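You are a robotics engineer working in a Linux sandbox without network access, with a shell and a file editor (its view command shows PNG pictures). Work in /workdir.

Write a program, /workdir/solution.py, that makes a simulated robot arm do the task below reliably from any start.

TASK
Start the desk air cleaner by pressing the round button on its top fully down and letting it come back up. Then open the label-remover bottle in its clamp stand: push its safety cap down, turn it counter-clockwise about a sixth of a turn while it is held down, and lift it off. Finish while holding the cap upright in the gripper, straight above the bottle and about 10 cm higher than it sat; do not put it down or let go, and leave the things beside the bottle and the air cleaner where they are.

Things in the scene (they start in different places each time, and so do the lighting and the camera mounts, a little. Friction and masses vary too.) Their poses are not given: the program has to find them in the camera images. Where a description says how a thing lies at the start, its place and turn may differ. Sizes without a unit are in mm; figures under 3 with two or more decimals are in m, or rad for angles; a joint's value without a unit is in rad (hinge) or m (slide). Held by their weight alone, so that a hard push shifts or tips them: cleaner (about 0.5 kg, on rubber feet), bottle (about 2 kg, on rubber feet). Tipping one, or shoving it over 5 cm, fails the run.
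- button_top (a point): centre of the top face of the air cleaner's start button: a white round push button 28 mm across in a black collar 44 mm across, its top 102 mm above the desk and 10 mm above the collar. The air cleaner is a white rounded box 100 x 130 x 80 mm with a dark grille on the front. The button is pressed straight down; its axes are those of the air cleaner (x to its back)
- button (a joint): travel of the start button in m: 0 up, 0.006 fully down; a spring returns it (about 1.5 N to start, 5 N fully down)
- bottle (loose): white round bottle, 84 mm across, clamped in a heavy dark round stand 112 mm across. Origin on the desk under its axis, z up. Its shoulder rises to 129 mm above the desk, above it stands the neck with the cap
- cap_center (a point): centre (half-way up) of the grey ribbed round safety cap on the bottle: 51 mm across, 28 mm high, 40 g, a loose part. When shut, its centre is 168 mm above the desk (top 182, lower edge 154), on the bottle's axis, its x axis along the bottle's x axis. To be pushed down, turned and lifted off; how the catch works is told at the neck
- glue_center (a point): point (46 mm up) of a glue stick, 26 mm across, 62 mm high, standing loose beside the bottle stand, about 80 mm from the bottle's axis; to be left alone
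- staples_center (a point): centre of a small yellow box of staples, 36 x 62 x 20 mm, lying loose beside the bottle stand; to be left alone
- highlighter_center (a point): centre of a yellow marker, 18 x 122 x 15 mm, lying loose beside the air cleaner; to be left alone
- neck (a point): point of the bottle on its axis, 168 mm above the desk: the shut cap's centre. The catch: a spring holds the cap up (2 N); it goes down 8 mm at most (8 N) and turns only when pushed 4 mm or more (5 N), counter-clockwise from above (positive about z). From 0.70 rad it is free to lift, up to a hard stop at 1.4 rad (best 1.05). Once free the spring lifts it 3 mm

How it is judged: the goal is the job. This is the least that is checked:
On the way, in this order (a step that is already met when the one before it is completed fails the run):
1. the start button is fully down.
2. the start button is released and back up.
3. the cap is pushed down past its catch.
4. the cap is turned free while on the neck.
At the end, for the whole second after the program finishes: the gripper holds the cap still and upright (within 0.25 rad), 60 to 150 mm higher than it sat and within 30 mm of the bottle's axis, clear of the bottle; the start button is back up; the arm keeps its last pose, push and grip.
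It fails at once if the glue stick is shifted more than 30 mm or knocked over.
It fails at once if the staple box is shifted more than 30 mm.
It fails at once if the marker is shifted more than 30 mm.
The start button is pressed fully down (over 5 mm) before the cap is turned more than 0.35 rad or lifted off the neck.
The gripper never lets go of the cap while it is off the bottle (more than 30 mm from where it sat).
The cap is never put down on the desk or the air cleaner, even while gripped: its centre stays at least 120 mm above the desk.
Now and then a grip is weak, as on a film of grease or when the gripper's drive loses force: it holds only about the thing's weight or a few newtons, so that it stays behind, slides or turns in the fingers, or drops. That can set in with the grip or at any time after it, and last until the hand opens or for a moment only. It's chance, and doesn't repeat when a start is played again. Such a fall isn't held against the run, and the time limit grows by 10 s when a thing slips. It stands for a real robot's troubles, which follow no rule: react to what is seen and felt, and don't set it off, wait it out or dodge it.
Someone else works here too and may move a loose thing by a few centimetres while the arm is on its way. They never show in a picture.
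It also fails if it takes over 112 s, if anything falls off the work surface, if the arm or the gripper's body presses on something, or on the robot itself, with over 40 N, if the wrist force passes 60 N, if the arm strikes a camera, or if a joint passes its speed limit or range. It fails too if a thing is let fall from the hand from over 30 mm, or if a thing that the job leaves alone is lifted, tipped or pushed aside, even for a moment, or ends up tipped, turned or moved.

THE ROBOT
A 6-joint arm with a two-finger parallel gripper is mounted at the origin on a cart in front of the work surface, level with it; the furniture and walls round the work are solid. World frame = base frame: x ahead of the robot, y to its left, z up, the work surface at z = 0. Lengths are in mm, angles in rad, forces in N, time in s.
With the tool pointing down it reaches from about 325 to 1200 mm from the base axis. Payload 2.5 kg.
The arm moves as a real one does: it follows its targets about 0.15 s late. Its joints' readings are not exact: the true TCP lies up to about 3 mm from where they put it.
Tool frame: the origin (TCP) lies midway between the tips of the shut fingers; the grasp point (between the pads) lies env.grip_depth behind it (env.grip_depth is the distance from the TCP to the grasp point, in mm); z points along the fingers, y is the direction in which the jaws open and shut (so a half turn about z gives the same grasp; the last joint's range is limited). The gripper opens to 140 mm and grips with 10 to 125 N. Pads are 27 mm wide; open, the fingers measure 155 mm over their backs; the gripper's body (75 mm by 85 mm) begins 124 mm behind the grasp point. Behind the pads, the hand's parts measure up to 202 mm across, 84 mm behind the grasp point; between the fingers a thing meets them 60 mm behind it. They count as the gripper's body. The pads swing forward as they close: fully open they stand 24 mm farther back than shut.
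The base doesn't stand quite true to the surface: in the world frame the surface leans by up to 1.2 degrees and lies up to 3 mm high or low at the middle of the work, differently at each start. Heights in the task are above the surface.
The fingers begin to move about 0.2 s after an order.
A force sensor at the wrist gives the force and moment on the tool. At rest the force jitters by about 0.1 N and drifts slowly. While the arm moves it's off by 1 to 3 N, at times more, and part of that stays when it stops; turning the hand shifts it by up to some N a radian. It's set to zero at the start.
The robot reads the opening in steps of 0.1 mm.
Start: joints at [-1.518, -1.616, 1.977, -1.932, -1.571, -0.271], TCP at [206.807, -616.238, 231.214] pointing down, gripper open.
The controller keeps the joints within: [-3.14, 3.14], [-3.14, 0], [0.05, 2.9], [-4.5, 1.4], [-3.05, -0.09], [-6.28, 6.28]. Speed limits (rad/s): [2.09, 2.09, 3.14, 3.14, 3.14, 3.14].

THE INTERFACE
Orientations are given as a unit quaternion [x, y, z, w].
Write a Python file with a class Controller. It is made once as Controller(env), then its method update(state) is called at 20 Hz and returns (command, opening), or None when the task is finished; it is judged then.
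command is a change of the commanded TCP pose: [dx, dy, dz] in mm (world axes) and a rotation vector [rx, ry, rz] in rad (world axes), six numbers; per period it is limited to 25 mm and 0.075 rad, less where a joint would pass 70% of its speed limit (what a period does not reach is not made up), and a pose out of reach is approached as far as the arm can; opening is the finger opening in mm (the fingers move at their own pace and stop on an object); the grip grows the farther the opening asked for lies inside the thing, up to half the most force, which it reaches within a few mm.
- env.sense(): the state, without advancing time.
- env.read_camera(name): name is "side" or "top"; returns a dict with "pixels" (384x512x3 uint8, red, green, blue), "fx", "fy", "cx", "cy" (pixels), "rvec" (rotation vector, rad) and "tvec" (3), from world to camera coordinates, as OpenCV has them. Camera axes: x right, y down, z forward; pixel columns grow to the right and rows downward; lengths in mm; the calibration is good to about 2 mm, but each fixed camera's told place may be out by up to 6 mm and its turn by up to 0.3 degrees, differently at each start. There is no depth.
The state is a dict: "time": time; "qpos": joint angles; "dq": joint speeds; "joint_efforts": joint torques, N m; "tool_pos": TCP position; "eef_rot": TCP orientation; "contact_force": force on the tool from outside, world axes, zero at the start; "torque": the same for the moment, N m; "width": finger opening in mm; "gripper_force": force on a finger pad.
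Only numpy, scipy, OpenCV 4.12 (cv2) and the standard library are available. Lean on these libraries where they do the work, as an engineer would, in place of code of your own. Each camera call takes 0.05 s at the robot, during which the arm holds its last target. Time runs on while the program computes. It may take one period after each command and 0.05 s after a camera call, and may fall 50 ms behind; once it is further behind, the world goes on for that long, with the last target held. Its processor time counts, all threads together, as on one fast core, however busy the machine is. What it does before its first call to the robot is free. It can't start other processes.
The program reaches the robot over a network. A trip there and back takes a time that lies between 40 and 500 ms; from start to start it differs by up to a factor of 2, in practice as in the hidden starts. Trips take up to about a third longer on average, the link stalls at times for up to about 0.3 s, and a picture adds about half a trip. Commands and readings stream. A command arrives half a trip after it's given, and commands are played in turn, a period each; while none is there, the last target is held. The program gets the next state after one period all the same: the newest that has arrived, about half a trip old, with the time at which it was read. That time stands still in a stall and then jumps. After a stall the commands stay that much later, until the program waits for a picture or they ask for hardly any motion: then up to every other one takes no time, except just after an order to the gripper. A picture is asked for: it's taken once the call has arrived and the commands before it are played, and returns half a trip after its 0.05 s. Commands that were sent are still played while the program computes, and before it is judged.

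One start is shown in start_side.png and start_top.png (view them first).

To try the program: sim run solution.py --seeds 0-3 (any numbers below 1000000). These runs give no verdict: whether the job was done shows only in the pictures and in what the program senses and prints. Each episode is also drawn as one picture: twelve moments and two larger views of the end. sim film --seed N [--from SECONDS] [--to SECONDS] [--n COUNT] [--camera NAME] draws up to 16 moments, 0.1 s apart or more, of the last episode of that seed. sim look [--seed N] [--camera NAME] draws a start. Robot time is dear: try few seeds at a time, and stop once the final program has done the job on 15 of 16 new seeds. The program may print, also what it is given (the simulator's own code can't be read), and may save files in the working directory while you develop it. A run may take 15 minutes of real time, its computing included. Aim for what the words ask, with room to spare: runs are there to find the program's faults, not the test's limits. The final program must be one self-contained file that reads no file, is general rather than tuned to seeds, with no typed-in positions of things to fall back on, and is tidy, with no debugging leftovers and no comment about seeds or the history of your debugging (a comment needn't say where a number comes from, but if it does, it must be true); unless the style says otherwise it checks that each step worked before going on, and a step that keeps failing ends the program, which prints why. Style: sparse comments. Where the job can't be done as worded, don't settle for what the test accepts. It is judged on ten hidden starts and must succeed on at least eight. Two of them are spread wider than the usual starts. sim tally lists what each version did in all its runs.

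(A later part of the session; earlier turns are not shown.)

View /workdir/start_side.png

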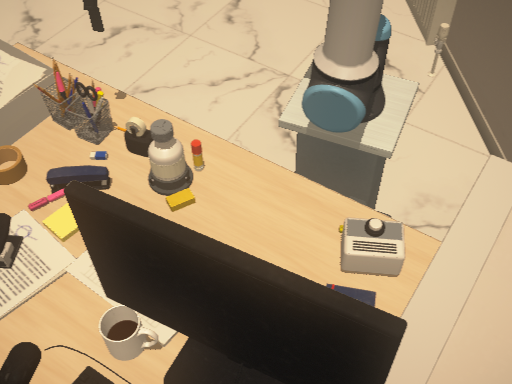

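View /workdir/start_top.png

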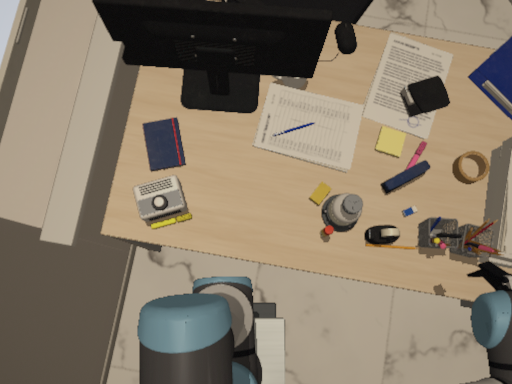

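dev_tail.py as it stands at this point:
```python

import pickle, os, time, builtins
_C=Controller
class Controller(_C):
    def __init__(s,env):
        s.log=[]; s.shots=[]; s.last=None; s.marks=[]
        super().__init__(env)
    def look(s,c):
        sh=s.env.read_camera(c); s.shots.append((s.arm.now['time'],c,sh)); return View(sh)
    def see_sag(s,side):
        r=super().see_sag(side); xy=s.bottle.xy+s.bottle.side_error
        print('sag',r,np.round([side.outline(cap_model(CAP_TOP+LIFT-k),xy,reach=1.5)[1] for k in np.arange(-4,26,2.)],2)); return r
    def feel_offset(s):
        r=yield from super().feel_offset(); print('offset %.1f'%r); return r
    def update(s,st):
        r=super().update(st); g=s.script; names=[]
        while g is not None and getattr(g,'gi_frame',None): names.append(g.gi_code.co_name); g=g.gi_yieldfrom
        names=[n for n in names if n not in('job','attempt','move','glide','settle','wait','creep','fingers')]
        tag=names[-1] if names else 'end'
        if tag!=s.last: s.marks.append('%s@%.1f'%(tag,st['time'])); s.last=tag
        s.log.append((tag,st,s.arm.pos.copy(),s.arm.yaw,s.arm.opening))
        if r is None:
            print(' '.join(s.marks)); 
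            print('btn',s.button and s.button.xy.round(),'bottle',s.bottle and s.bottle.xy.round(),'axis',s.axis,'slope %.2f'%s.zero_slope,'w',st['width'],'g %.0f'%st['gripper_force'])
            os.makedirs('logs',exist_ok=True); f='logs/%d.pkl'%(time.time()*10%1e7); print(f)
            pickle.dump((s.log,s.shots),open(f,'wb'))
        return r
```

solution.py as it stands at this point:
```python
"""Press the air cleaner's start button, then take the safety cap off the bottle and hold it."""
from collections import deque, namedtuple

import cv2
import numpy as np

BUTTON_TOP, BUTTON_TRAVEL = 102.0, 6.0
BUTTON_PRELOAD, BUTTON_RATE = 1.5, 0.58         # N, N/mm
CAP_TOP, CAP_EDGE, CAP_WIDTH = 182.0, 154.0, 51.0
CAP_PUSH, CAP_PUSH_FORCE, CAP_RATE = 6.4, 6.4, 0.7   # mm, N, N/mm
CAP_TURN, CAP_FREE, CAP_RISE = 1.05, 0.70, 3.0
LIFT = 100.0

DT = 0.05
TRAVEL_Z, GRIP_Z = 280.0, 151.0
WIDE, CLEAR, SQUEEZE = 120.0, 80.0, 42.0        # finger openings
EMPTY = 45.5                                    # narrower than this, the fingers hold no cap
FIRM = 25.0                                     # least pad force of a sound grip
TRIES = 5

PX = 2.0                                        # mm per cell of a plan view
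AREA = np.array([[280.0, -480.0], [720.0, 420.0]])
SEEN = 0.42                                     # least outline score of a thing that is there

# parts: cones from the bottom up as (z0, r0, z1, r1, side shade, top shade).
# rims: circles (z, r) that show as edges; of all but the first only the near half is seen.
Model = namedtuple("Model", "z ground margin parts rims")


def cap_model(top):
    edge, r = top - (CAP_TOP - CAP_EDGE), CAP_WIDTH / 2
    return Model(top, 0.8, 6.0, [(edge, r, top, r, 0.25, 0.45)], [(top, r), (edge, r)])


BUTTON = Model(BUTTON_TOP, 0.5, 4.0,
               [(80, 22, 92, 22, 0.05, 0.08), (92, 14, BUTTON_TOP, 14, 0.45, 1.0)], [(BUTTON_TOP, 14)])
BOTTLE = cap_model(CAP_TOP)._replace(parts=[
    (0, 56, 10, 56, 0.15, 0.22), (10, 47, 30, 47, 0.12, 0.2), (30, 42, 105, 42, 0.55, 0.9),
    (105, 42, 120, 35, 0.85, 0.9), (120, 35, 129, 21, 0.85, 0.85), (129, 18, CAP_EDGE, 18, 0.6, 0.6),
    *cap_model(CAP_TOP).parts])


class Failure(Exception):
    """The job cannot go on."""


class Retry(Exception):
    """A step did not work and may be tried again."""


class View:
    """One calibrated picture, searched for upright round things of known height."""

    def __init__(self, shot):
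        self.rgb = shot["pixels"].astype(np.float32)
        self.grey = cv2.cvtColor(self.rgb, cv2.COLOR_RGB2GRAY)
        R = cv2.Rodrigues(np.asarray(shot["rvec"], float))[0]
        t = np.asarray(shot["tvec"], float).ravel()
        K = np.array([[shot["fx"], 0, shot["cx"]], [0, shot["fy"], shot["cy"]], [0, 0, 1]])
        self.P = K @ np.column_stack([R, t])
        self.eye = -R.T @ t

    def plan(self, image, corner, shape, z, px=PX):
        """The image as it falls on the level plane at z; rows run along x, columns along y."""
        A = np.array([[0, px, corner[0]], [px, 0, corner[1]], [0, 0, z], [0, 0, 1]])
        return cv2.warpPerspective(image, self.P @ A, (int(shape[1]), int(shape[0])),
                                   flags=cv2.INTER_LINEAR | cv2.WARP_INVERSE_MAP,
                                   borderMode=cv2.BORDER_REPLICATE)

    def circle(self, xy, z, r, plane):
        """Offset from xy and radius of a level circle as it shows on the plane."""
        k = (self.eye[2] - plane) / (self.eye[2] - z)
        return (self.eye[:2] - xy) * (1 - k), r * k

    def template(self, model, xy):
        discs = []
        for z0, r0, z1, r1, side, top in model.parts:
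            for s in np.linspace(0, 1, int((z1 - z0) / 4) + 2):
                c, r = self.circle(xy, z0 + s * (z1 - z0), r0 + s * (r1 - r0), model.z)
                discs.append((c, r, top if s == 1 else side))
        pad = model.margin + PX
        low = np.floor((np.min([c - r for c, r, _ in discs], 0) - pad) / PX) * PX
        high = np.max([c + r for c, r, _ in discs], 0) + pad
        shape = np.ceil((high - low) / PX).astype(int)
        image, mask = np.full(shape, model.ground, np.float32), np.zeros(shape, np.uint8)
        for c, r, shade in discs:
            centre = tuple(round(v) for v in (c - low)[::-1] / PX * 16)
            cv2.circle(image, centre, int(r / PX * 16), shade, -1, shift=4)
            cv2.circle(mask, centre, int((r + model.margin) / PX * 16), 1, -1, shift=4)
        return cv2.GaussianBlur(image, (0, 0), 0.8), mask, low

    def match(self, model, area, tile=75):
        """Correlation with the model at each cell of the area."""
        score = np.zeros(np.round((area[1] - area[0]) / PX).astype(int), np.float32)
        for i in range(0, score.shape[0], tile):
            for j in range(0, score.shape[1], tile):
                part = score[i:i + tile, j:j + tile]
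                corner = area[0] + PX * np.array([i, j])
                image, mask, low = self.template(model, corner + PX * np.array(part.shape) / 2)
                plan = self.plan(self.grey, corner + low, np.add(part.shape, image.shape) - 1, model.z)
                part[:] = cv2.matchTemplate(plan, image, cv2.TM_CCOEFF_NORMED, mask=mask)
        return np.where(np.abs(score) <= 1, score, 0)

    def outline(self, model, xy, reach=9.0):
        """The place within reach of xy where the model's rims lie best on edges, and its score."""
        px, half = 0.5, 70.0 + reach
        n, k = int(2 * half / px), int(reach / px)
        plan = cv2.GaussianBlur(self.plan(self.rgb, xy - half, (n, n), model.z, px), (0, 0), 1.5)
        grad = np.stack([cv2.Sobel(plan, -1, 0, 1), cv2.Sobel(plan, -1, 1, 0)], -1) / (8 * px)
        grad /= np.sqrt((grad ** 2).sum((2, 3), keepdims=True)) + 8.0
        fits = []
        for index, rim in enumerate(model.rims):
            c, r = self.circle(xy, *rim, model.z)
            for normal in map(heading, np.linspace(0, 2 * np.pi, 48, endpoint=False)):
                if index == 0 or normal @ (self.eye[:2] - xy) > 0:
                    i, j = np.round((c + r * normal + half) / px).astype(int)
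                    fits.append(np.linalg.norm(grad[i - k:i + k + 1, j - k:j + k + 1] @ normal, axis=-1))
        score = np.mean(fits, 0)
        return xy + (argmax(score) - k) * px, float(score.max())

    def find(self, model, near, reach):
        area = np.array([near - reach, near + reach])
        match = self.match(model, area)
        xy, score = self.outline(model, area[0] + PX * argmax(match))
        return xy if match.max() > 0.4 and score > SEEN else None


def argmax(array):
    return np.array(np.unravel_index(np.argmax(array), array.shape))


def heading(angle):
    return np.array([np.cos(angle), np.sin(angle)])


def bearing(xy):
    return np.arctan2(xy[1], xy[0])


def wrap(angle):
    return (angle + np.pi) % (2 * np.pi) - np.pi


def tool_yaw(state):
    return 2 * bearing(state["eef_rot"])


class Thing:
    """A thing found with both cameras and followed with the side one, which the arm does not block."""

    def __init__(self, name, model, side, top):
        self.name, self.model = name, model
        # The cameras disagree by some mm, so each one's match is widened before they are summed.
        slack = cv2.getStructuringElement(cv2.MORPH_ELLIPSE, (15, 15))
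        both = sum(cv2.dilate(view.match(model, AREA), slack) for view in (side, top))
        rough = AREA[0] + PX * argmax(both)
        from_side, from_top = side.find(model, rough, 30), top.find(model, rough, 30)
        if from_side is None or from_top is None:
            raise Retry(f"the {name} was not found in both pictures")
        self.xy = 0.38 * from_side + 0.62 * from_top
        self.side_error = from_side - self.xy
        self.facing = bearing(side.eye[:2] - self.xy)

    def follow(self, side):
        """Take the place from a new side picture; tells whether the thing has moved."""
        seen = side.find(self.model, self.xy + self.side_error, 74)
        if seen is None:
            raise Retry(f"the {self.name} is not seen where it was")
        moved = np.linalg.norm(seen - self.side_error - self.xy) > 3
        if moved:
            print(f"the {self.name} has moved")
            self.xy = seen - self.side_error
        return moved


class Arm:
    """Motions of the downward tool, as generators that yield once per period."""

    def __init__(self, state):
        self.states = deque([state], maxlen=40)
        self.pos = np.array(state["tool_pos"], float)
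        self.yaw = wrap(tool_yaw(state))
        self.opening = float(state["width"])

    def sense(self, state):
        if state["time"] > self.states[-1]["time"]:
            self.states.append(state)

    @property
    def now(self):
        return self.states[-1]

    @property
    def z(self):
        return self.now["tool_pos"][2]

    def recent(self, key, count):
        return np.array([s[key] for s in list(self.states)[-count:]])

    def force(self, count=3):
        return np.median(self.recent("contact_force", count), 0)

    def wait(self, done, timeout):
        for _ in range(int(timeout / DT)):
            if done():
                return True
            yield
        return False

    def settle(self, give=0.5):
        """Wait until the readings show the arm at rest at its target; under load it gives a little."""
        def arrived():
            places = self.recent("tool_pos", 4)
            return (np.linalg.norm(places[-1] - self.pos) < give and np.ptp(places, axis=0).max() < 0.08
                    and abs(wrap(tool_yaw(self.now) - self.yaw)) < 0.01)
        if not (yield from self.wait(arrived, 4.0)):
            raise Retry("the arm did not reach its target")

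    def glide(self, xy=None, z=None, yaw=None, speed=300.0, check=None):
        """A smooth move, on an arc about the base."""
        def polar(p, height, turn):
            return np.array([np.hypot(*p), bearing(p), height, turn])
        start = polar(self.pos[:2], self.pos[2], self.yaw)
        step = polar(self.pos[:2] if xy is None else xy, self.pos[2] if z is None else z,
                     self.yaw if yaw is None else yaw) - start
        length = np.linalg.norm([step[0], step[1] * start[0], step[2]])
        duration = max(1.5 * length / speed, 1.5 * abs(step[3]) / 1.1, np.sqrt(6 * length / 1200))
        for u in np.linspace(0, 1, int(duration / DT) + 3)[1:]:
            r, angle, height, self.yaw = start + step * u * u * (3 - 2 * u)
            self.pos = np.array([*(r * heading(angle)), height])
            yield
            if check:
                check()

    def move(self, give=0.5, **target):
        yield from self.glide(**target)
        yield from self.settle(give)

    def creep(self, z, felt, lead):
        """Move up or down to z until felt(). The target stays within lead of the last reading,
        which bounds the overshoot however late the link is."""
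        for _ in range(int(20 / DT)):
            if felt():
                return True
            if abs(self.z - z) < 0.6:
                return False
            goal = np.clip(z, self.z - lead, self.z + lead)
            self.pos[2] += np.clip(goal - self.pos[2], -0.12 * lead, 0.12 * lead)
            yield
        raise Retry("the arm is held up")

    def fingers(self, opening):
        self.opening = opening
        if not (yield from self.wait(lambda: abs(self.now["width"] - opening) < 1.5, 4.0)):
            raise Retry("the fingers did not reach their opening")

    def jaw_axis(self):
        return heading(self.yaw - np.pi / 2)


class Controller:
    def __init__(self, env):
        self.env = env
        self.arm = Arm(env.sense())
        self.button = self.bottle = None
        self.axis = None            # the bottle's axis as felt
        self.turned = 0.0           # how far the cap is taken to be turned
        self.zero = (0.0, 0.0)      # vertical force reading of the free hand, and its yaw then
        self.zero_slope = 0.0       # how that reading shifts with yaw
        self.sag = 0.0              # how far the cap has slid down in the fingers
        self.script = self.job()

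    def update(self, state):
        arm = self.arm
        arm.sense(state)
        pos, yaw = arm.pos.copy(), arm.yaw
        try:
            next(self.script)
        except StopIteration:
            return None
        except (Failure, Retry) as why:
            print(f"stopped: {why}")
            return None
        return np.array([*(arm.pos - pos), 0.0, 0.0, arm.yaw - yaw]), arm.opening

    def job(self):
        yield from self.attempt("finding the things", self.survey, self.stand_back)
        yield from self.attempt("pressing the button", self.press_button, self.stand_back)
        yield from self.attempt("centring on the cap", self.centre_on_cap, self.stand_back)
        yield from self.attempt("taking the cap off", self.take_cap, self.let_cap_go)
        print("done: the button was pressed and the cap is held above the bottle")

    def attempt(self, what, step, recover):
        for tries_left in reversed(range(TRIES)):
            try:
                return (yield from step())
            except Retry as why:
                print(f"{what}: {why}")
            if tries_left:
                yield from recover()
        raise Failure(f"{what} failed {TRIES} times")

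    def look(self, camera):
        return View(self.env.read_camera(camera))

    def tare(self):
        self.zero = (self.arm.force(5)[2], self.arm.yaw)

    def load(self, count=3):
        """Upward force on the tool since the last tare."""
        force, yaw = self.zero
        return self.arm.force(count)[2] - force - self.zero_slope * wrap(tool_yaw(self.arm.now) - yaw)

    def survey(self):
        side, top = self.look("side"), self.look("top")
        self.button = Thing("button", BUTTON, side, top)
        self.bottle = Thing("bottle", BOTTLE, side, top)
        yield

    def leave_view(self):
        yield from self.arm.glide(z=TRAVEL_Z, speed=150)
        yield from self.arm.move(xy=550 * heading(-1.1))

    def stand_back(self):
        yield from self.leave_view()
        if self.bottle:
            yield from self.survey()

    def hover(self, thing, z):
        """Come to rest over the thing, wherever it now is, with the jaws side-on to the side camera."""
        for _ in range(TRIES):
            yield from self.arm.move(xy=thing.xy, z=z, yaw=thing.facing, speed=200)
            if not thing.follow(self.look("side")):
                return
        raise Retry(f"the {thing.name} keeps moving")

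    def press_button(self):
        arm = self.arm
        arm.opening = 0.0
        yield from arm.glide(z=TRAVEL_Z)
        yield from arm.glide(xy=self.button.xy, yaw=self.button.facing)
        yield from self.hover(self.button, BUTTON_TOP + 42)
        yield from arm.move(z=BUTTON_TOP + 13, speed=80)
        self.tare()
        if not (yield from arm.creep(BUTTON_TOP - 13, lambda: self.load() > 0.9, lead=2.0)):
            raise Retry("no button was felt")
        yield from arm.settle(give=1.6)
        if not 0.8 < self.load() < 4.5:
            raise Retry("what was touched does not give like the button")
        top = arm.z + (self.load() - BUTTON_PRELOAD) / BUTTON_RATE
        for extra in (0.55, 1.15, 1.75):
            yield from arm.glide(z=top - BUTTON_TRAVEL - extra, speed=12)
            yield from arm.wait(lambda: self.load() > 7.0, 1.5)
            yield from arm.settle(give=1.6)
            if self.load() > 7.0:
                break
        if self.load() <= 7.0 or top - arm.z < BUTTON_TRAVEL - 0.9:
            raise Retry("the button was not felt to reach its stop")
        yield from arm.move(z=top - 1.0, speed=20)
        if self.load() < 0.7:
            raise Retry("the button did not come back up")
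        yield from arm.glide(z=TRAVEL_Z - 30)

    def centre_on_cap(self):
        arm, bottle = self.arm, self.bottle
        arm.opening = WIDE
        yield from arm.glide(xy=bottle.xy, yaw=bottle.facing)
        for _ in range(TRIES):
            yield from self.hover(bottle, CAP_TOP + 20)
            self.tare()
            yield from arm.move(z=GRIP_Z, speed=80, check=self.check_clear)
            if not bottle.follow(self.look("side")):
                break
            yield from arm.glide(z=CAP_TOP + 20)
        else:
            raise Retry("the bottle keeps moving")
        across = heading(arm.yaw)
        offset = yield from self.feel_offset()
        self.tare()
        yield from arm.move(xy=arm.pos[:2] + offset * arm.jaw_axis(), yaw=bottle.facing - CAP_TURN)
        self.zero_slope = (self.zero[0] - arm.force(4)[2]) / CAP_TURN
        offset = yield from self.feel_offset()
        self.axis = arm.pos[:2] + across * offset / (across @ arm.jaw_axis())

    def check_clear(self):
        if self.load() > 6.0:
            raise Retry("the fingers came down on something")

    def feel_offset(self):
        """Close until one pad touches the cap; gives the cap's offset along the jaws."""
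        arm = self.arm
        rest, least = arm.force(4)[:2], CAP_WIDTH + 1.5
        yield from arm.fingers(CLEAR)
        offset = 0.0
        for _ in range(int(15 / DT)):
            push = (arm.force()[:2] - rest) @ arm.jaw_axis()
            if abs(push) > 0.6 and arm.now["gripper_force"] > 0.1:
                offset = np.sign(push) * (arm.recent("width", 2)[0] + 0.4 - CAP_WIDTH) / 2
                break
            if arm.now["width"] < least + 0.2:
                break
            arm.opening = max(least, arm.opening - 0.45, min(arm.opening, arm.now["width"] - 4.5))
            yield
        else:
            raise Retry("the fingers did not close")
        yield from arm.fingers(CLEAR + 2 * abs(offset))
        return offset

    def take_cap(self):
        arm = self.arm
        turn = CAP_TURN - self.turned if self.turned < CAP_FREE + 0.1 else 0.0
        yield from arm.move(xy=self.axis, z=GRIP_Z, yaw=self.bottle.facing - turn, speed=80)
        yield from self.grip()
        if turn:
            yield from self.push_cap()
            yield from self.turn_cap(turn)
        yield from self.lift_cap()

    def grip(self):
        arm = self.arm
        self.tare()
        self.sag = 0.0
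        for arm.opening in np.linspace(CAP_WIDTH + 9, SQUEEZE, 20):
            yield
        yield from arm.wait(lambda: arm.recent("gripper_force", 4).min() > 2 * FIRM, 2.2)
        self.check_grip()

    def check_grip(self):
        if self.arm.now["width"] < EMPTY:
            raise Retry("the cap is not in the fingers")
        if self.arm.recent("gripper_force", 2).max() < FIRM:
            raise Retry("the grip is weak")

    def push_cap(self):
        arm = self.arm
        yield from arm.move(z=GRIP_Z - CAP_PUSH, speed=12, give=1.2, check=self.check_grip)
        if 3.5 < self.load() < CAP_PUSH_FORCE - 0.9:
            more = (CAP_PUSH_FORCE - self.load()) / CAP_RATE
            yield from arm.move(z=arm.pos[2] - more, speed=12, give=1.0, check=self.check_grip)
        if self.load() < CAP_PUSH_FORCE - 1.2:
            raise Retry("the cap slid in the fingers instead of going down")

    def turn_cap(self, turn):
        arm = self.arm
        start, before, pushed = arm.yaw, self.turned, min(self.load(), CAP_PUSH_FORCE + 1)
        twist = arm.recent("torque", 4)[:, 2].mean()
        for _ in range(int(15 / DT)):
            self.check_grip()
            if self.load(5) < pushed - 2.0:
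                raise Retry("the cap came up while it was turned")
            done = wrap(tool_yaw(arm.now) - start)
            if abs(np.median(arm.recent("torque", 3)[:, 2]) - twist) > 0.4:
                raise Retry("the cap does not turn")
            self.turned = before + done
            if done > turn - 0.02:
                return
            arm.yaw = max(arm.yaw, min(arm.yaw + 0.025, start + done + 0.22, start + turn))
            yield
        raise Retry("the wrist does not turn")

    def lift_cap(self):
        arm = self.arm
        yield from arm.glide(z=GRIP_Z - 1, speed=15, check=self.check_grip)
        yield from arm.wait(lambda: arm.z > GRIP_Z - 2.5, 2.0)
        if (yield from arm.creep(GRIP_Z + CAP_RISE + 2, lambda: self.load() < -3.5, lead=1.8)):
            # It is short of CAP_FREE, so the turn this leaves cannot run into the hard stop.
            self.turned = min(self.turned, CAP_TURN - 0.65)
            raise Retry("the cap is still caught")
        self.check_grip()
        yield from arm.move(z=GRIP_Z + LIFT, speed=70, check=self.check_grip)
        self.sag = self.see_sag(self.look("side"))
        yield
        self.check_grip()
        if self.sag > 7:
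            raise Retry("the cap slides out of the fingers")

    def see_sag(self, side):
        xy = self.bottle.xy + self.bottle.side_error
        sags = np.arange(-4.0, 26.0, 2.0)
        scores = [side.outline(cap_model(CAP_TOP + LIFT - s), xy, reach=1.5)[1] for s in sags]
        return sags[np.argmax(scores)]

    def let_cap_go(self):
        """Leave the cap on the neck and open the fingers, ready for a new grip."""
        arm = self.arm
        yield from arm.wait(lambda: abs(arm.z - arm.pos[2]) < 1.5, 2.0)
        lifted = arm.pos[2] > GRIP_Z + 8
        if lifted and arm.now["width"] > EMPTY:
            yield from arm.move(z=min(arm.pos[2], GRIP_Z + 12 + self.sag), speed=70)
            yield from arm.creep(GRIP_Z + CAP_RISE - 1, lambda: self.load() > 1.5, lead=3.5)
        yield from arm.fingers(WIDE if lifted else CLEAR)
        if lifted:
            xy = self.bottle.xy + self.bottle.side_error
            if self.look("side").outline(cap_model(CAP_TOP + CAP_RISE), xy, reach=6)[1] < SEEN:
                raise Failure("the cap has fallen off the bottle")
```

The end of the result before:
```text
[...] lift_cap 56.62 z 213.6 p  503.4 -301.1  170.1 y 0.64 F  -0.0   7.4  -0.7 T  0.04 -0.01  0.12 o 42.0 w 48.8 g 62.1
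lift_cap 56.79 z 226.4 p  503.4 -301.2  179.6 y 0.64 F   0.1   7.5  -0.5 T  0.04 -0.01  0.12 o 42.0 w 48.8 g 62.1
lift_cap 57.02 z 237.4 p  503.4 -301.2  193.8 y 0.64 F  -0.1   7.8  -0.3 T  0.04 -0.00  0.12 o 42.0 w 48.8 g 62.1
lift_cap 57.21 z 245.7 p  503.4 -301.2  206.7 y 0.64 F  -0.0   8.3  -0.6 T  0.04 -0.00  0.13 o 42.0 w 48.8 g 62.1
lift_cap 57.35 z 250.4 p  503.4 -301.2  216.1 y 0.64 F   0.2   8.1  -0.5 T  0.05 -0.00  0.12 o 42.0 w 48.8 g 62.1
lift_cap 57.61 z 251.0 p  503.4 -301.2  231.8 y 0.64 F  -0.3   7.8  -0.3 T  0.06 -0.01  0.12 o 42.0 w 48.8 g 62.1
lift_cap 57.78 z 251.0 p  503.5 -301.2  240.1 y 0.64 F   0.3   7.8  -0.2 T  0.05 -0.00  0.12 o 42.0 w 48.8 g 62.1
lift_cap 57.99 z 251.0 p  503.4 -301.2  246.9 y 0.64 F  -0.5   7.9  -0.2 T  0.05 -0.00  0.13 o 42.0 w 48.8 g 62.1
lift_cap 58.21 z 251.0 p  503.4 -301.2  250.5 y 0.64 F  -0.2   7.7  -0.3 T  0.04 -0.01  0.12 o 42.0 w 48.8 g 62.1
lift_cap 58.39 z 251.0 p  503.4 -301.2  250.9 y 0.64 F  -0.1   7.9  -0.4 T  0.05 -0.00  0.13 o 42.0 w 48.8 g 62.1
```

```bash
cd /workdir; python3 - <<'E'
s=open('solution.py').read()
old=s[s.index('        rest, least = arm.force(4)'):s.index('            if arm.now["width"] < least + 0.2')]
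new='''        least, offset = CAP_WIDTH + 1.5, 0.0
        yield from arm.fingers(CLEAR)
        rest = arm.torque()
        for _ in range(int(15 / DT)):
            tilt = (arm.torque() - rest)[:2] @ heading(arm.yaw)
            if abs(tilt) > 0.08 and arm.now["gripper_force"] > 0.05:
                offset = -np.sign(tilt) * (arm.recent("width", 3)[0] - CAP_WIDTH) / 2
                break
'''
s=s.replace(old,new)
s=s.replace('''    def wait(self, done''','''    def torque(self):
        return np.median(self.recent("torque", 3), 0)

    def wait(self, done''')
s=s.replace('arm.recent("torque", 4)[:, 2].mean()','arm.torque()[2]').replace('np.median(arm.recent("torque", 3)[:, 2])','arm.torque()[2]')
open('solution.py','w').write(s)
E
cat > drop_tail.py <<'E'

_D=Controller
class Controller(_D):
    def job(s):
        yield from s.survey()
        yield from s.arm.glide(z=TRAVEL_Z)
        yield from s.press_button()
        yield from s.centre_on_cap()
        yield from s.attempt("cap", s.take_cap, s.let_cap_go)
        for h in (45,70,100,100):
            yield from s.arm.move(z=GRIP_Z+h)
            s.arm.opening=51.6
            yield from s.arm.wait(lambda:False,1.5)
            yield from s.arm.move(z=GRIP_Z+100)
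            yield from s.arm.fingers(WIDE)
            r=s.look("side").outline(cap_model(CAP_TOP + CAP_RISE), s.bottle.xy + s.bottle.side_error, reach=6)
            print('drop',h,r)
            if r[1]<SEEN: break
            yield from s.attempt("cap", s.take_cap, s.let_cap_go)
        yield from s.leave_view(); s.look('side'); s.look('top')
E
cat solution.py dev_tail.py drop_tail.py > drop.py; sim run drop.py --seeds 4-5
```

```text
seed 4: stopped at 99.67 s: the force at the wrist passed 60 N (99.67 s, 0.92 s of it while the program computed)
  peaks (forces smoothed over 0.04 s; joint_speed as a share of its limit): {'wrist_N': 60.38, 'joint_speed': 0.33}
  printed:
    offset 0.0
    offset -5.1
    sag 2.0 [0.42 0.48 0.49 0.49 0.48 0.41 0.32 0.26 0.23 0.23 0.22 0.23 0.23 0.29
     0.33]
    drop 45 (array([547. ,  42.5]), 0.6585092403614744)
    sag -2.0 [0.5  0.5  0.5  0.44 0.36 0.31 0.25 0.23 0.22 0.23 0.24 0.29 0.33 0.34
     0.34]
    drop 70 (array([552. ,  40.5]), 0.49538186612057467)
    cap: the cap is still caught
seed 5: stopped at 132.01 s: out of time (132.01 s, 1.28 s of it while the program computed)
  peaks (forces smoothed over 0.04 s; joint_speed as a share of its limit): {'wrist_N': 20.07, 'joint_speed': 0.33}
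  printed:
    offset 2.6
    offset -2.0
    sag 0.0 [0.53 0.64 0.65 0.65 0.57 0.44 0.34 0.26 0.24 0.23 0.24 0.26 0.33 0.37
     0.39]
    drop 45 (array([ 460.5, -250.5]), 0.7119327167847176)
    sag -2.0 [0.39 0.4  0.4  0.38 0.35 0.34 0.32 0.29 0.3  0.32 0.32 0.33 0.34 0.35
     0.36]
    cap: the cap is not in the fingers
    sag 0.0 [0.62 0.63 0.63 0.57 0.44 0.33 0.27 0.27 0.27 0.25 0.24 0.31 0.41 0.41
     0.41]
    drop 70 (array([ 460.5, -249.5]), 0.6902710599287252)
    sag 0.0 [0.61 0.63 0.63 0.58 0.44 0.33 0.27 0.26 0.25 0.25 0.25 0.32 0.42 0.42
     0.41]
    drop 100 (array([ 460.5, -251. ]), 0.7124439130267826)
    sag -2.0 [0.64 0.66 0.65 0.58 0.41 0.3  0.26 0.27 0.26 0.26 0.26 0.32 0.41 0.42
     0.42]
seed 4 drawn, picture: /workdir/pics/film_18_4.png
seed 5 drawn, picture: /workdir/pics/film_18_5.png
2 run
```

```bash
cd /workdir; sim film --seed 4 --from 82 --to 99.6 --n 16 --camera side;  sim film --seed 5 --from 66 --to 96 --n 16 --camera side
```

View /workdir/pics/film_18_4.png

```text
picture: /workdir/pics/part_0_4.png
picture: /workdir/pics/part_1_5.png
```

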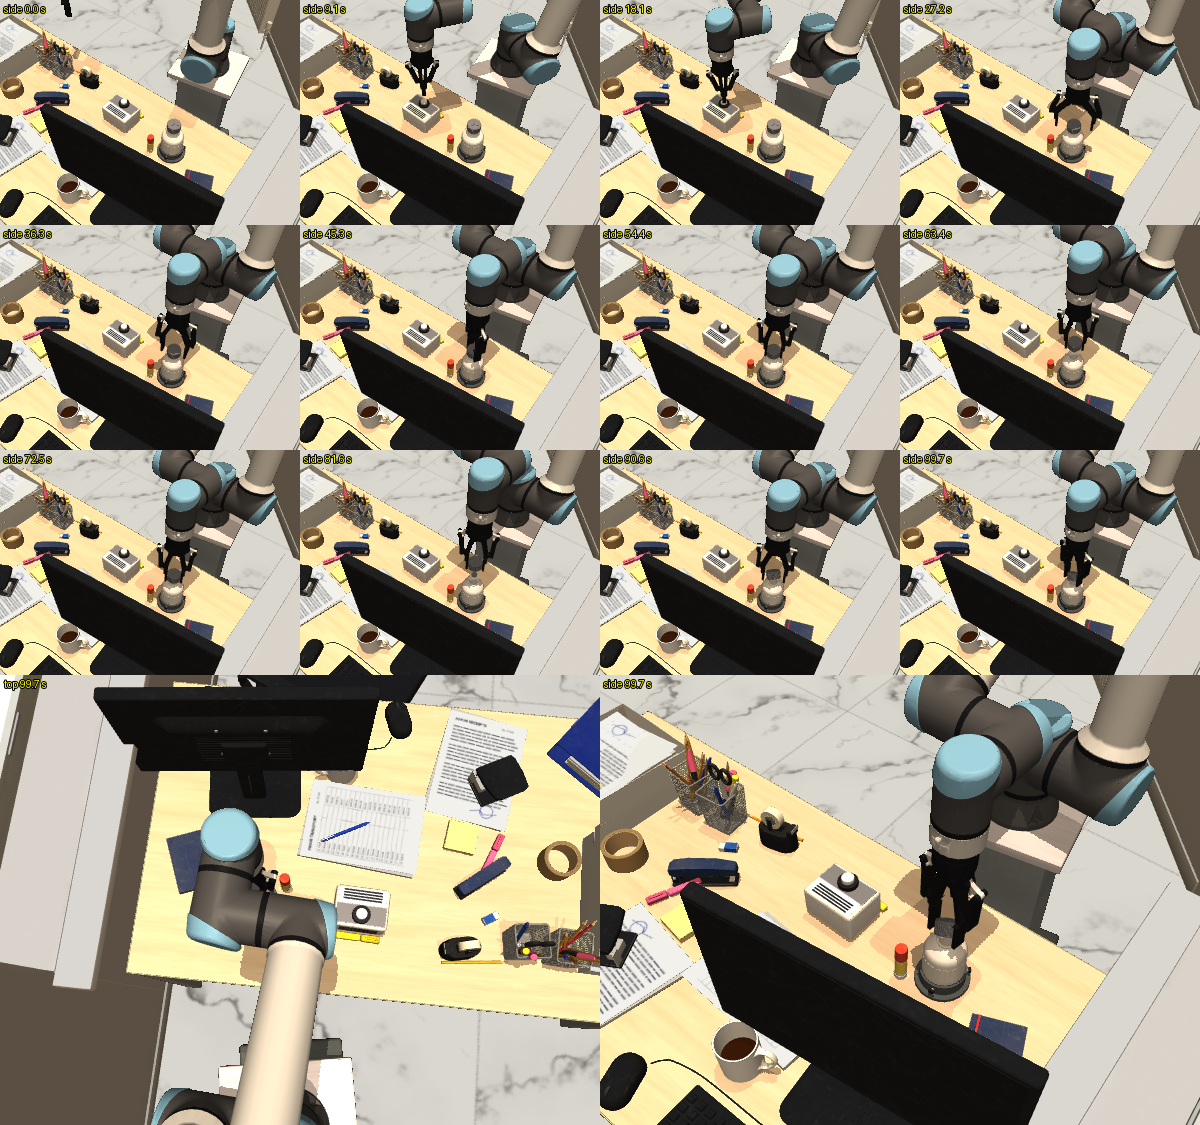

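View /workdir/pics/part_0_4.png

View /workdir/pics/part_1_5.png

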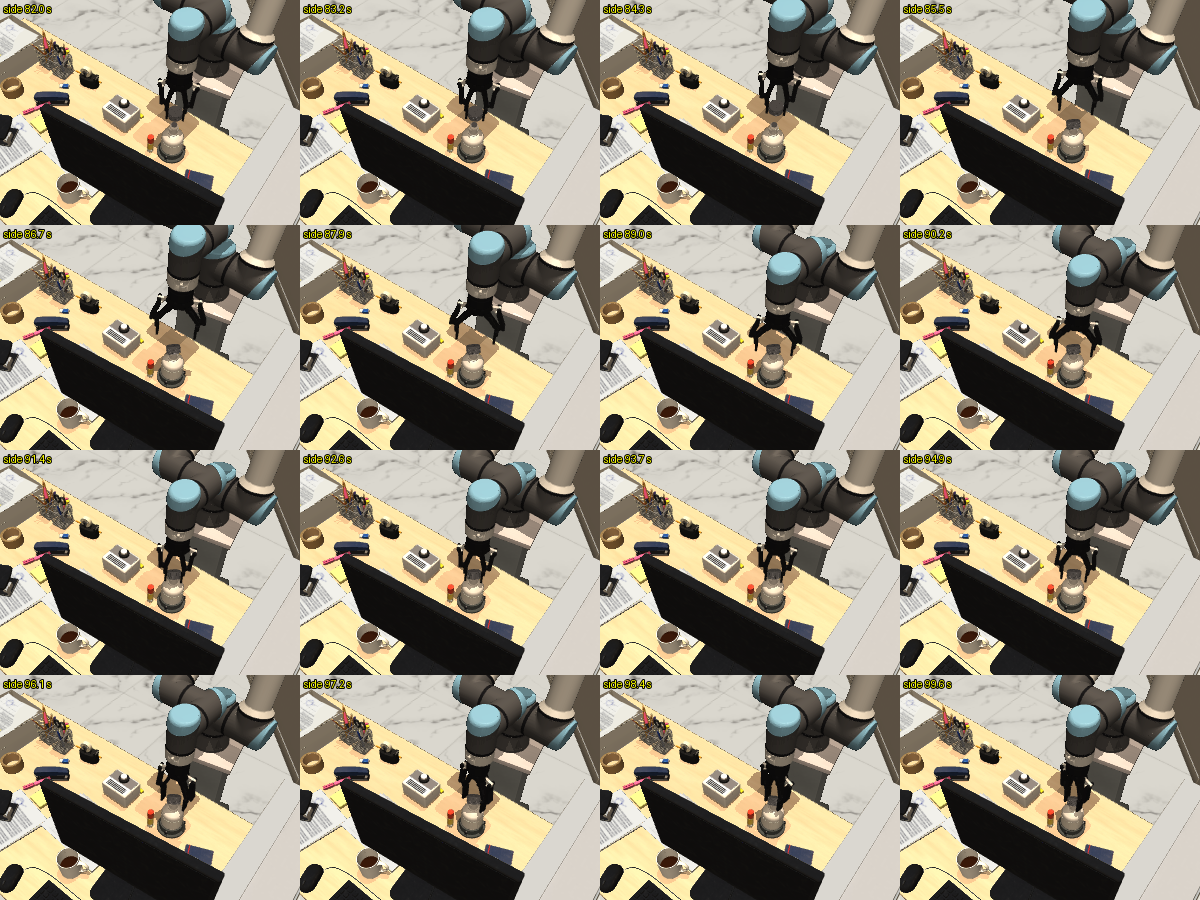

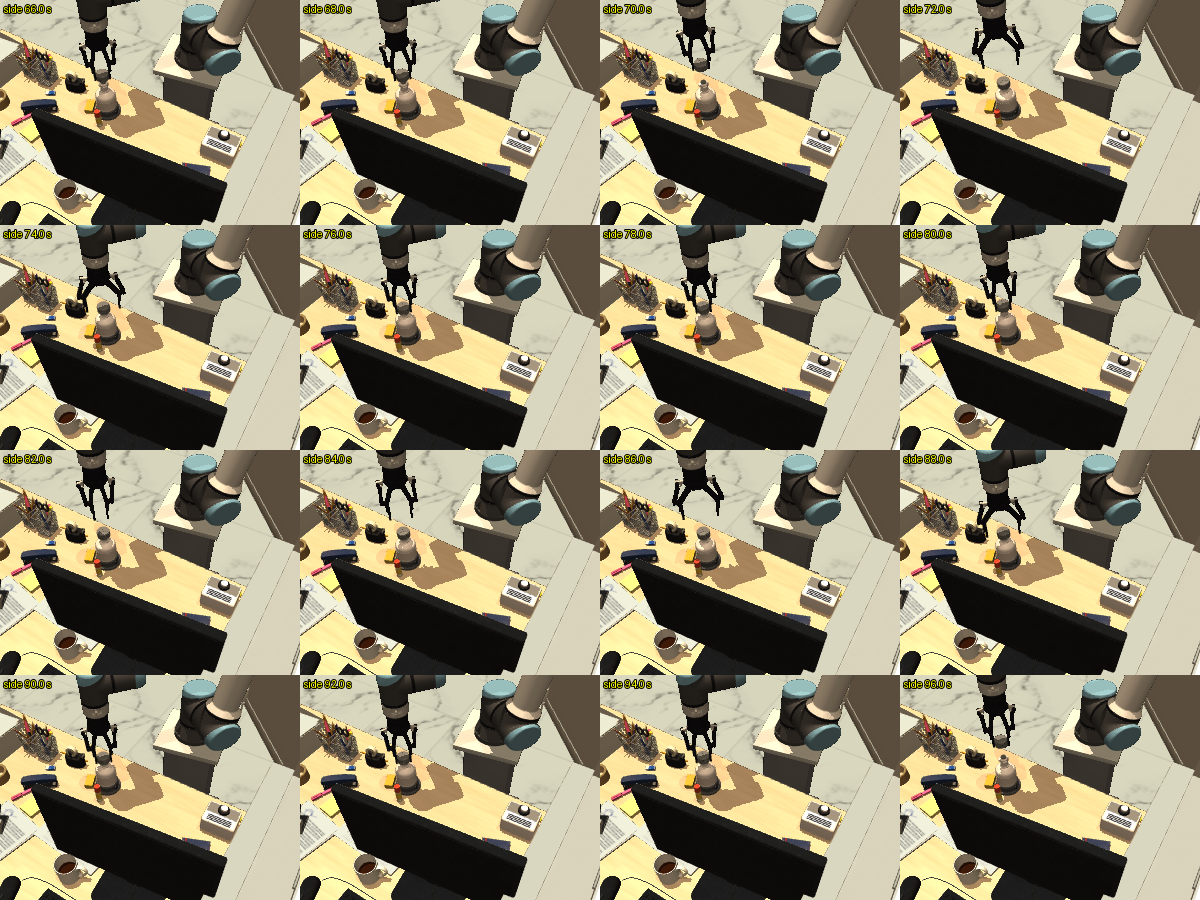

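```bash
cd /workdir; python3 - <<'E'
s=open('solution.py').read()
old=s[s.index('        yield from arm.move(z=GRIP_Z - CAP_PUSH, speed=12'):s.index('    def turn_cap')]
new='''        yield from arm.creep(GRIP_Z - 9, lambda: self.load() > CAP_PUSH_FORCE - 1.2, lead=1.8)
        yield from arm.settle(give=1.8)
        self.check_grip()
        if self.load() < CAP_PUSH_FORCE - 1.0:
            raise Retry("the cap slid in the fingers instead of going down")
        if self.load() > 2 * CAP_PUSH_FORCE:
            raise Retry("the cap does not go down")

'''
s=s.replace(old,new)
open('solution.py','w').write(s)
s=open('dev_tail.py').read()
s=s.replace("        if r is None:","        if len(s.log)%100==0 or r is None or abs(st['contact_force'][2])>25: pickle.dump((s.log,s.shots),open(s.f,'wb'))\n        if r is None:")
s=s.replace("s.marks=[]","s.marks=[]; s.f='logs/%d_%d.pkl'%(time.time()%1e5,os.getpid()); print(s.f)")
s=s[:s.index("            os.makedirs")]+"        return r\n"
open('dev_tail.py','w').write(s)
s=open('drop_tail.py').read()
s=s.replace("(45,70,100,100)","(100,100,100)").replace("s.arm.opening=51.6","s.arm.opening=53").replace("            yield from s.arm.move(z=GRIP_Z+100)\n","").replace("lambda:False,1.5","lambda:False,.6")
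open('drop_tail.py','w').write(s)
E
cat solution.py dev_tail.py drop_tail.py > drop.py; sim run drop.py --seeds 4,6
```

```text
seed 4: stopped at 112.01 s: out of time (112.01 s, 0.87 s of it while the program computed)
  peaks (forces smoothed over 0.04 s; joint_speed as a share of its limit): {'wrist_N': 16.5, 'joint_speed': 0.33}
  printed:
    logs/16995_2064.pkl
    offset 0.0
    offset -5.1
    sag 2.0 [0.43 0.48 0.49 0.49 0.48 0.41 0.32 0.26 0.23 0.23 0.22 0.23 0.23 0.29
     0.33]
    drop 100 (array([547.5,  43. ]), 0.6545382780319785)
    sag 0.0 [0.48 0.48 0.49 0.47 0.39 0.31 0.26 0.24 0.23 0.23 0.23 0.26 0.3  0.33
     0.35]
    drop 100 (array([546.5,  42.5]), 0.6597643495167544)
    sag -2.0 [0.49 0.49 0.48 0.43 0.35 0.29 0.24 0.23 0.23 0.23 0.25 0.3  0.33 0.34
     0.34]
    drop 100 (array([549.5,  43.5]), 0.48046107993294573)
    cap: the cap is still caught
seed 6: ran (106.27 s, 0.72 s of it while the program computed)
  peaks (forces smoothed over 0.04 s; joint_speed as a share of its limit): {'wrist_N': 25.3, 'joint_speed': 0.33}
  printed:
    logs/16995_2067.pkl
    the button has moved
    offset 1.1
    offset 1.1
    sag 2.0 [0.61 0.67 0.67 0.68 0.61 0.48 0.38 0.32 0.3  0.29 0.28 0.3  0.37 0.42
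     0.46]
    drop 100 (array([522.5,  42.5]), 0.5349328218489169)
    cap: the cap is still caught
    cap: the cap came up while it was turned
    cap: the cap is still caught
    cap: the cap does not turn
    cap: the cap does not turn
    stopped: cap failed 5 times
    survey@0.0 end@2.2 press_button@2.7 hover@5.4 press_button@9.8 centre_on_cap@22.4 hover@24.1 centre_on_cap@25.8 feel_offset@29.0 centre_on_cap@38.3 feel_offset@40.7 take_cap@48.9 grip@50.1 push_cap@51.8 turn_cap@55.5 lift_cap@60.1 end@68.3 take_cap@70.1 grip@73.9 lift_cap@75.6 let_cap_go@77.8 take_cap@78.8 grip@80.8 turn_cap@82.2 let_cap_go@84.7 take_cap@85.6 grip@85.7 lift_cap@87.1 let_cap_go@89.7 take_cap@90.9 grip@92.7 push_cap@94.2 turn_cap@95.6 let_cap_go@97.4 take_cap@98.3 grip@99.6 push_cap@101.0 turn_cap@103.3 end@104.3
    btn [ 483. -259.] bottle [519.  36.] axis [517.84961682  34.77862505] slope -0.20 w 52.756 g 64
seed 4 drawn, picture: /workdir/pics/film_20_4.png
seed 6 drawn, picture: /workdir/pics/film_20_6.png
2 run
```

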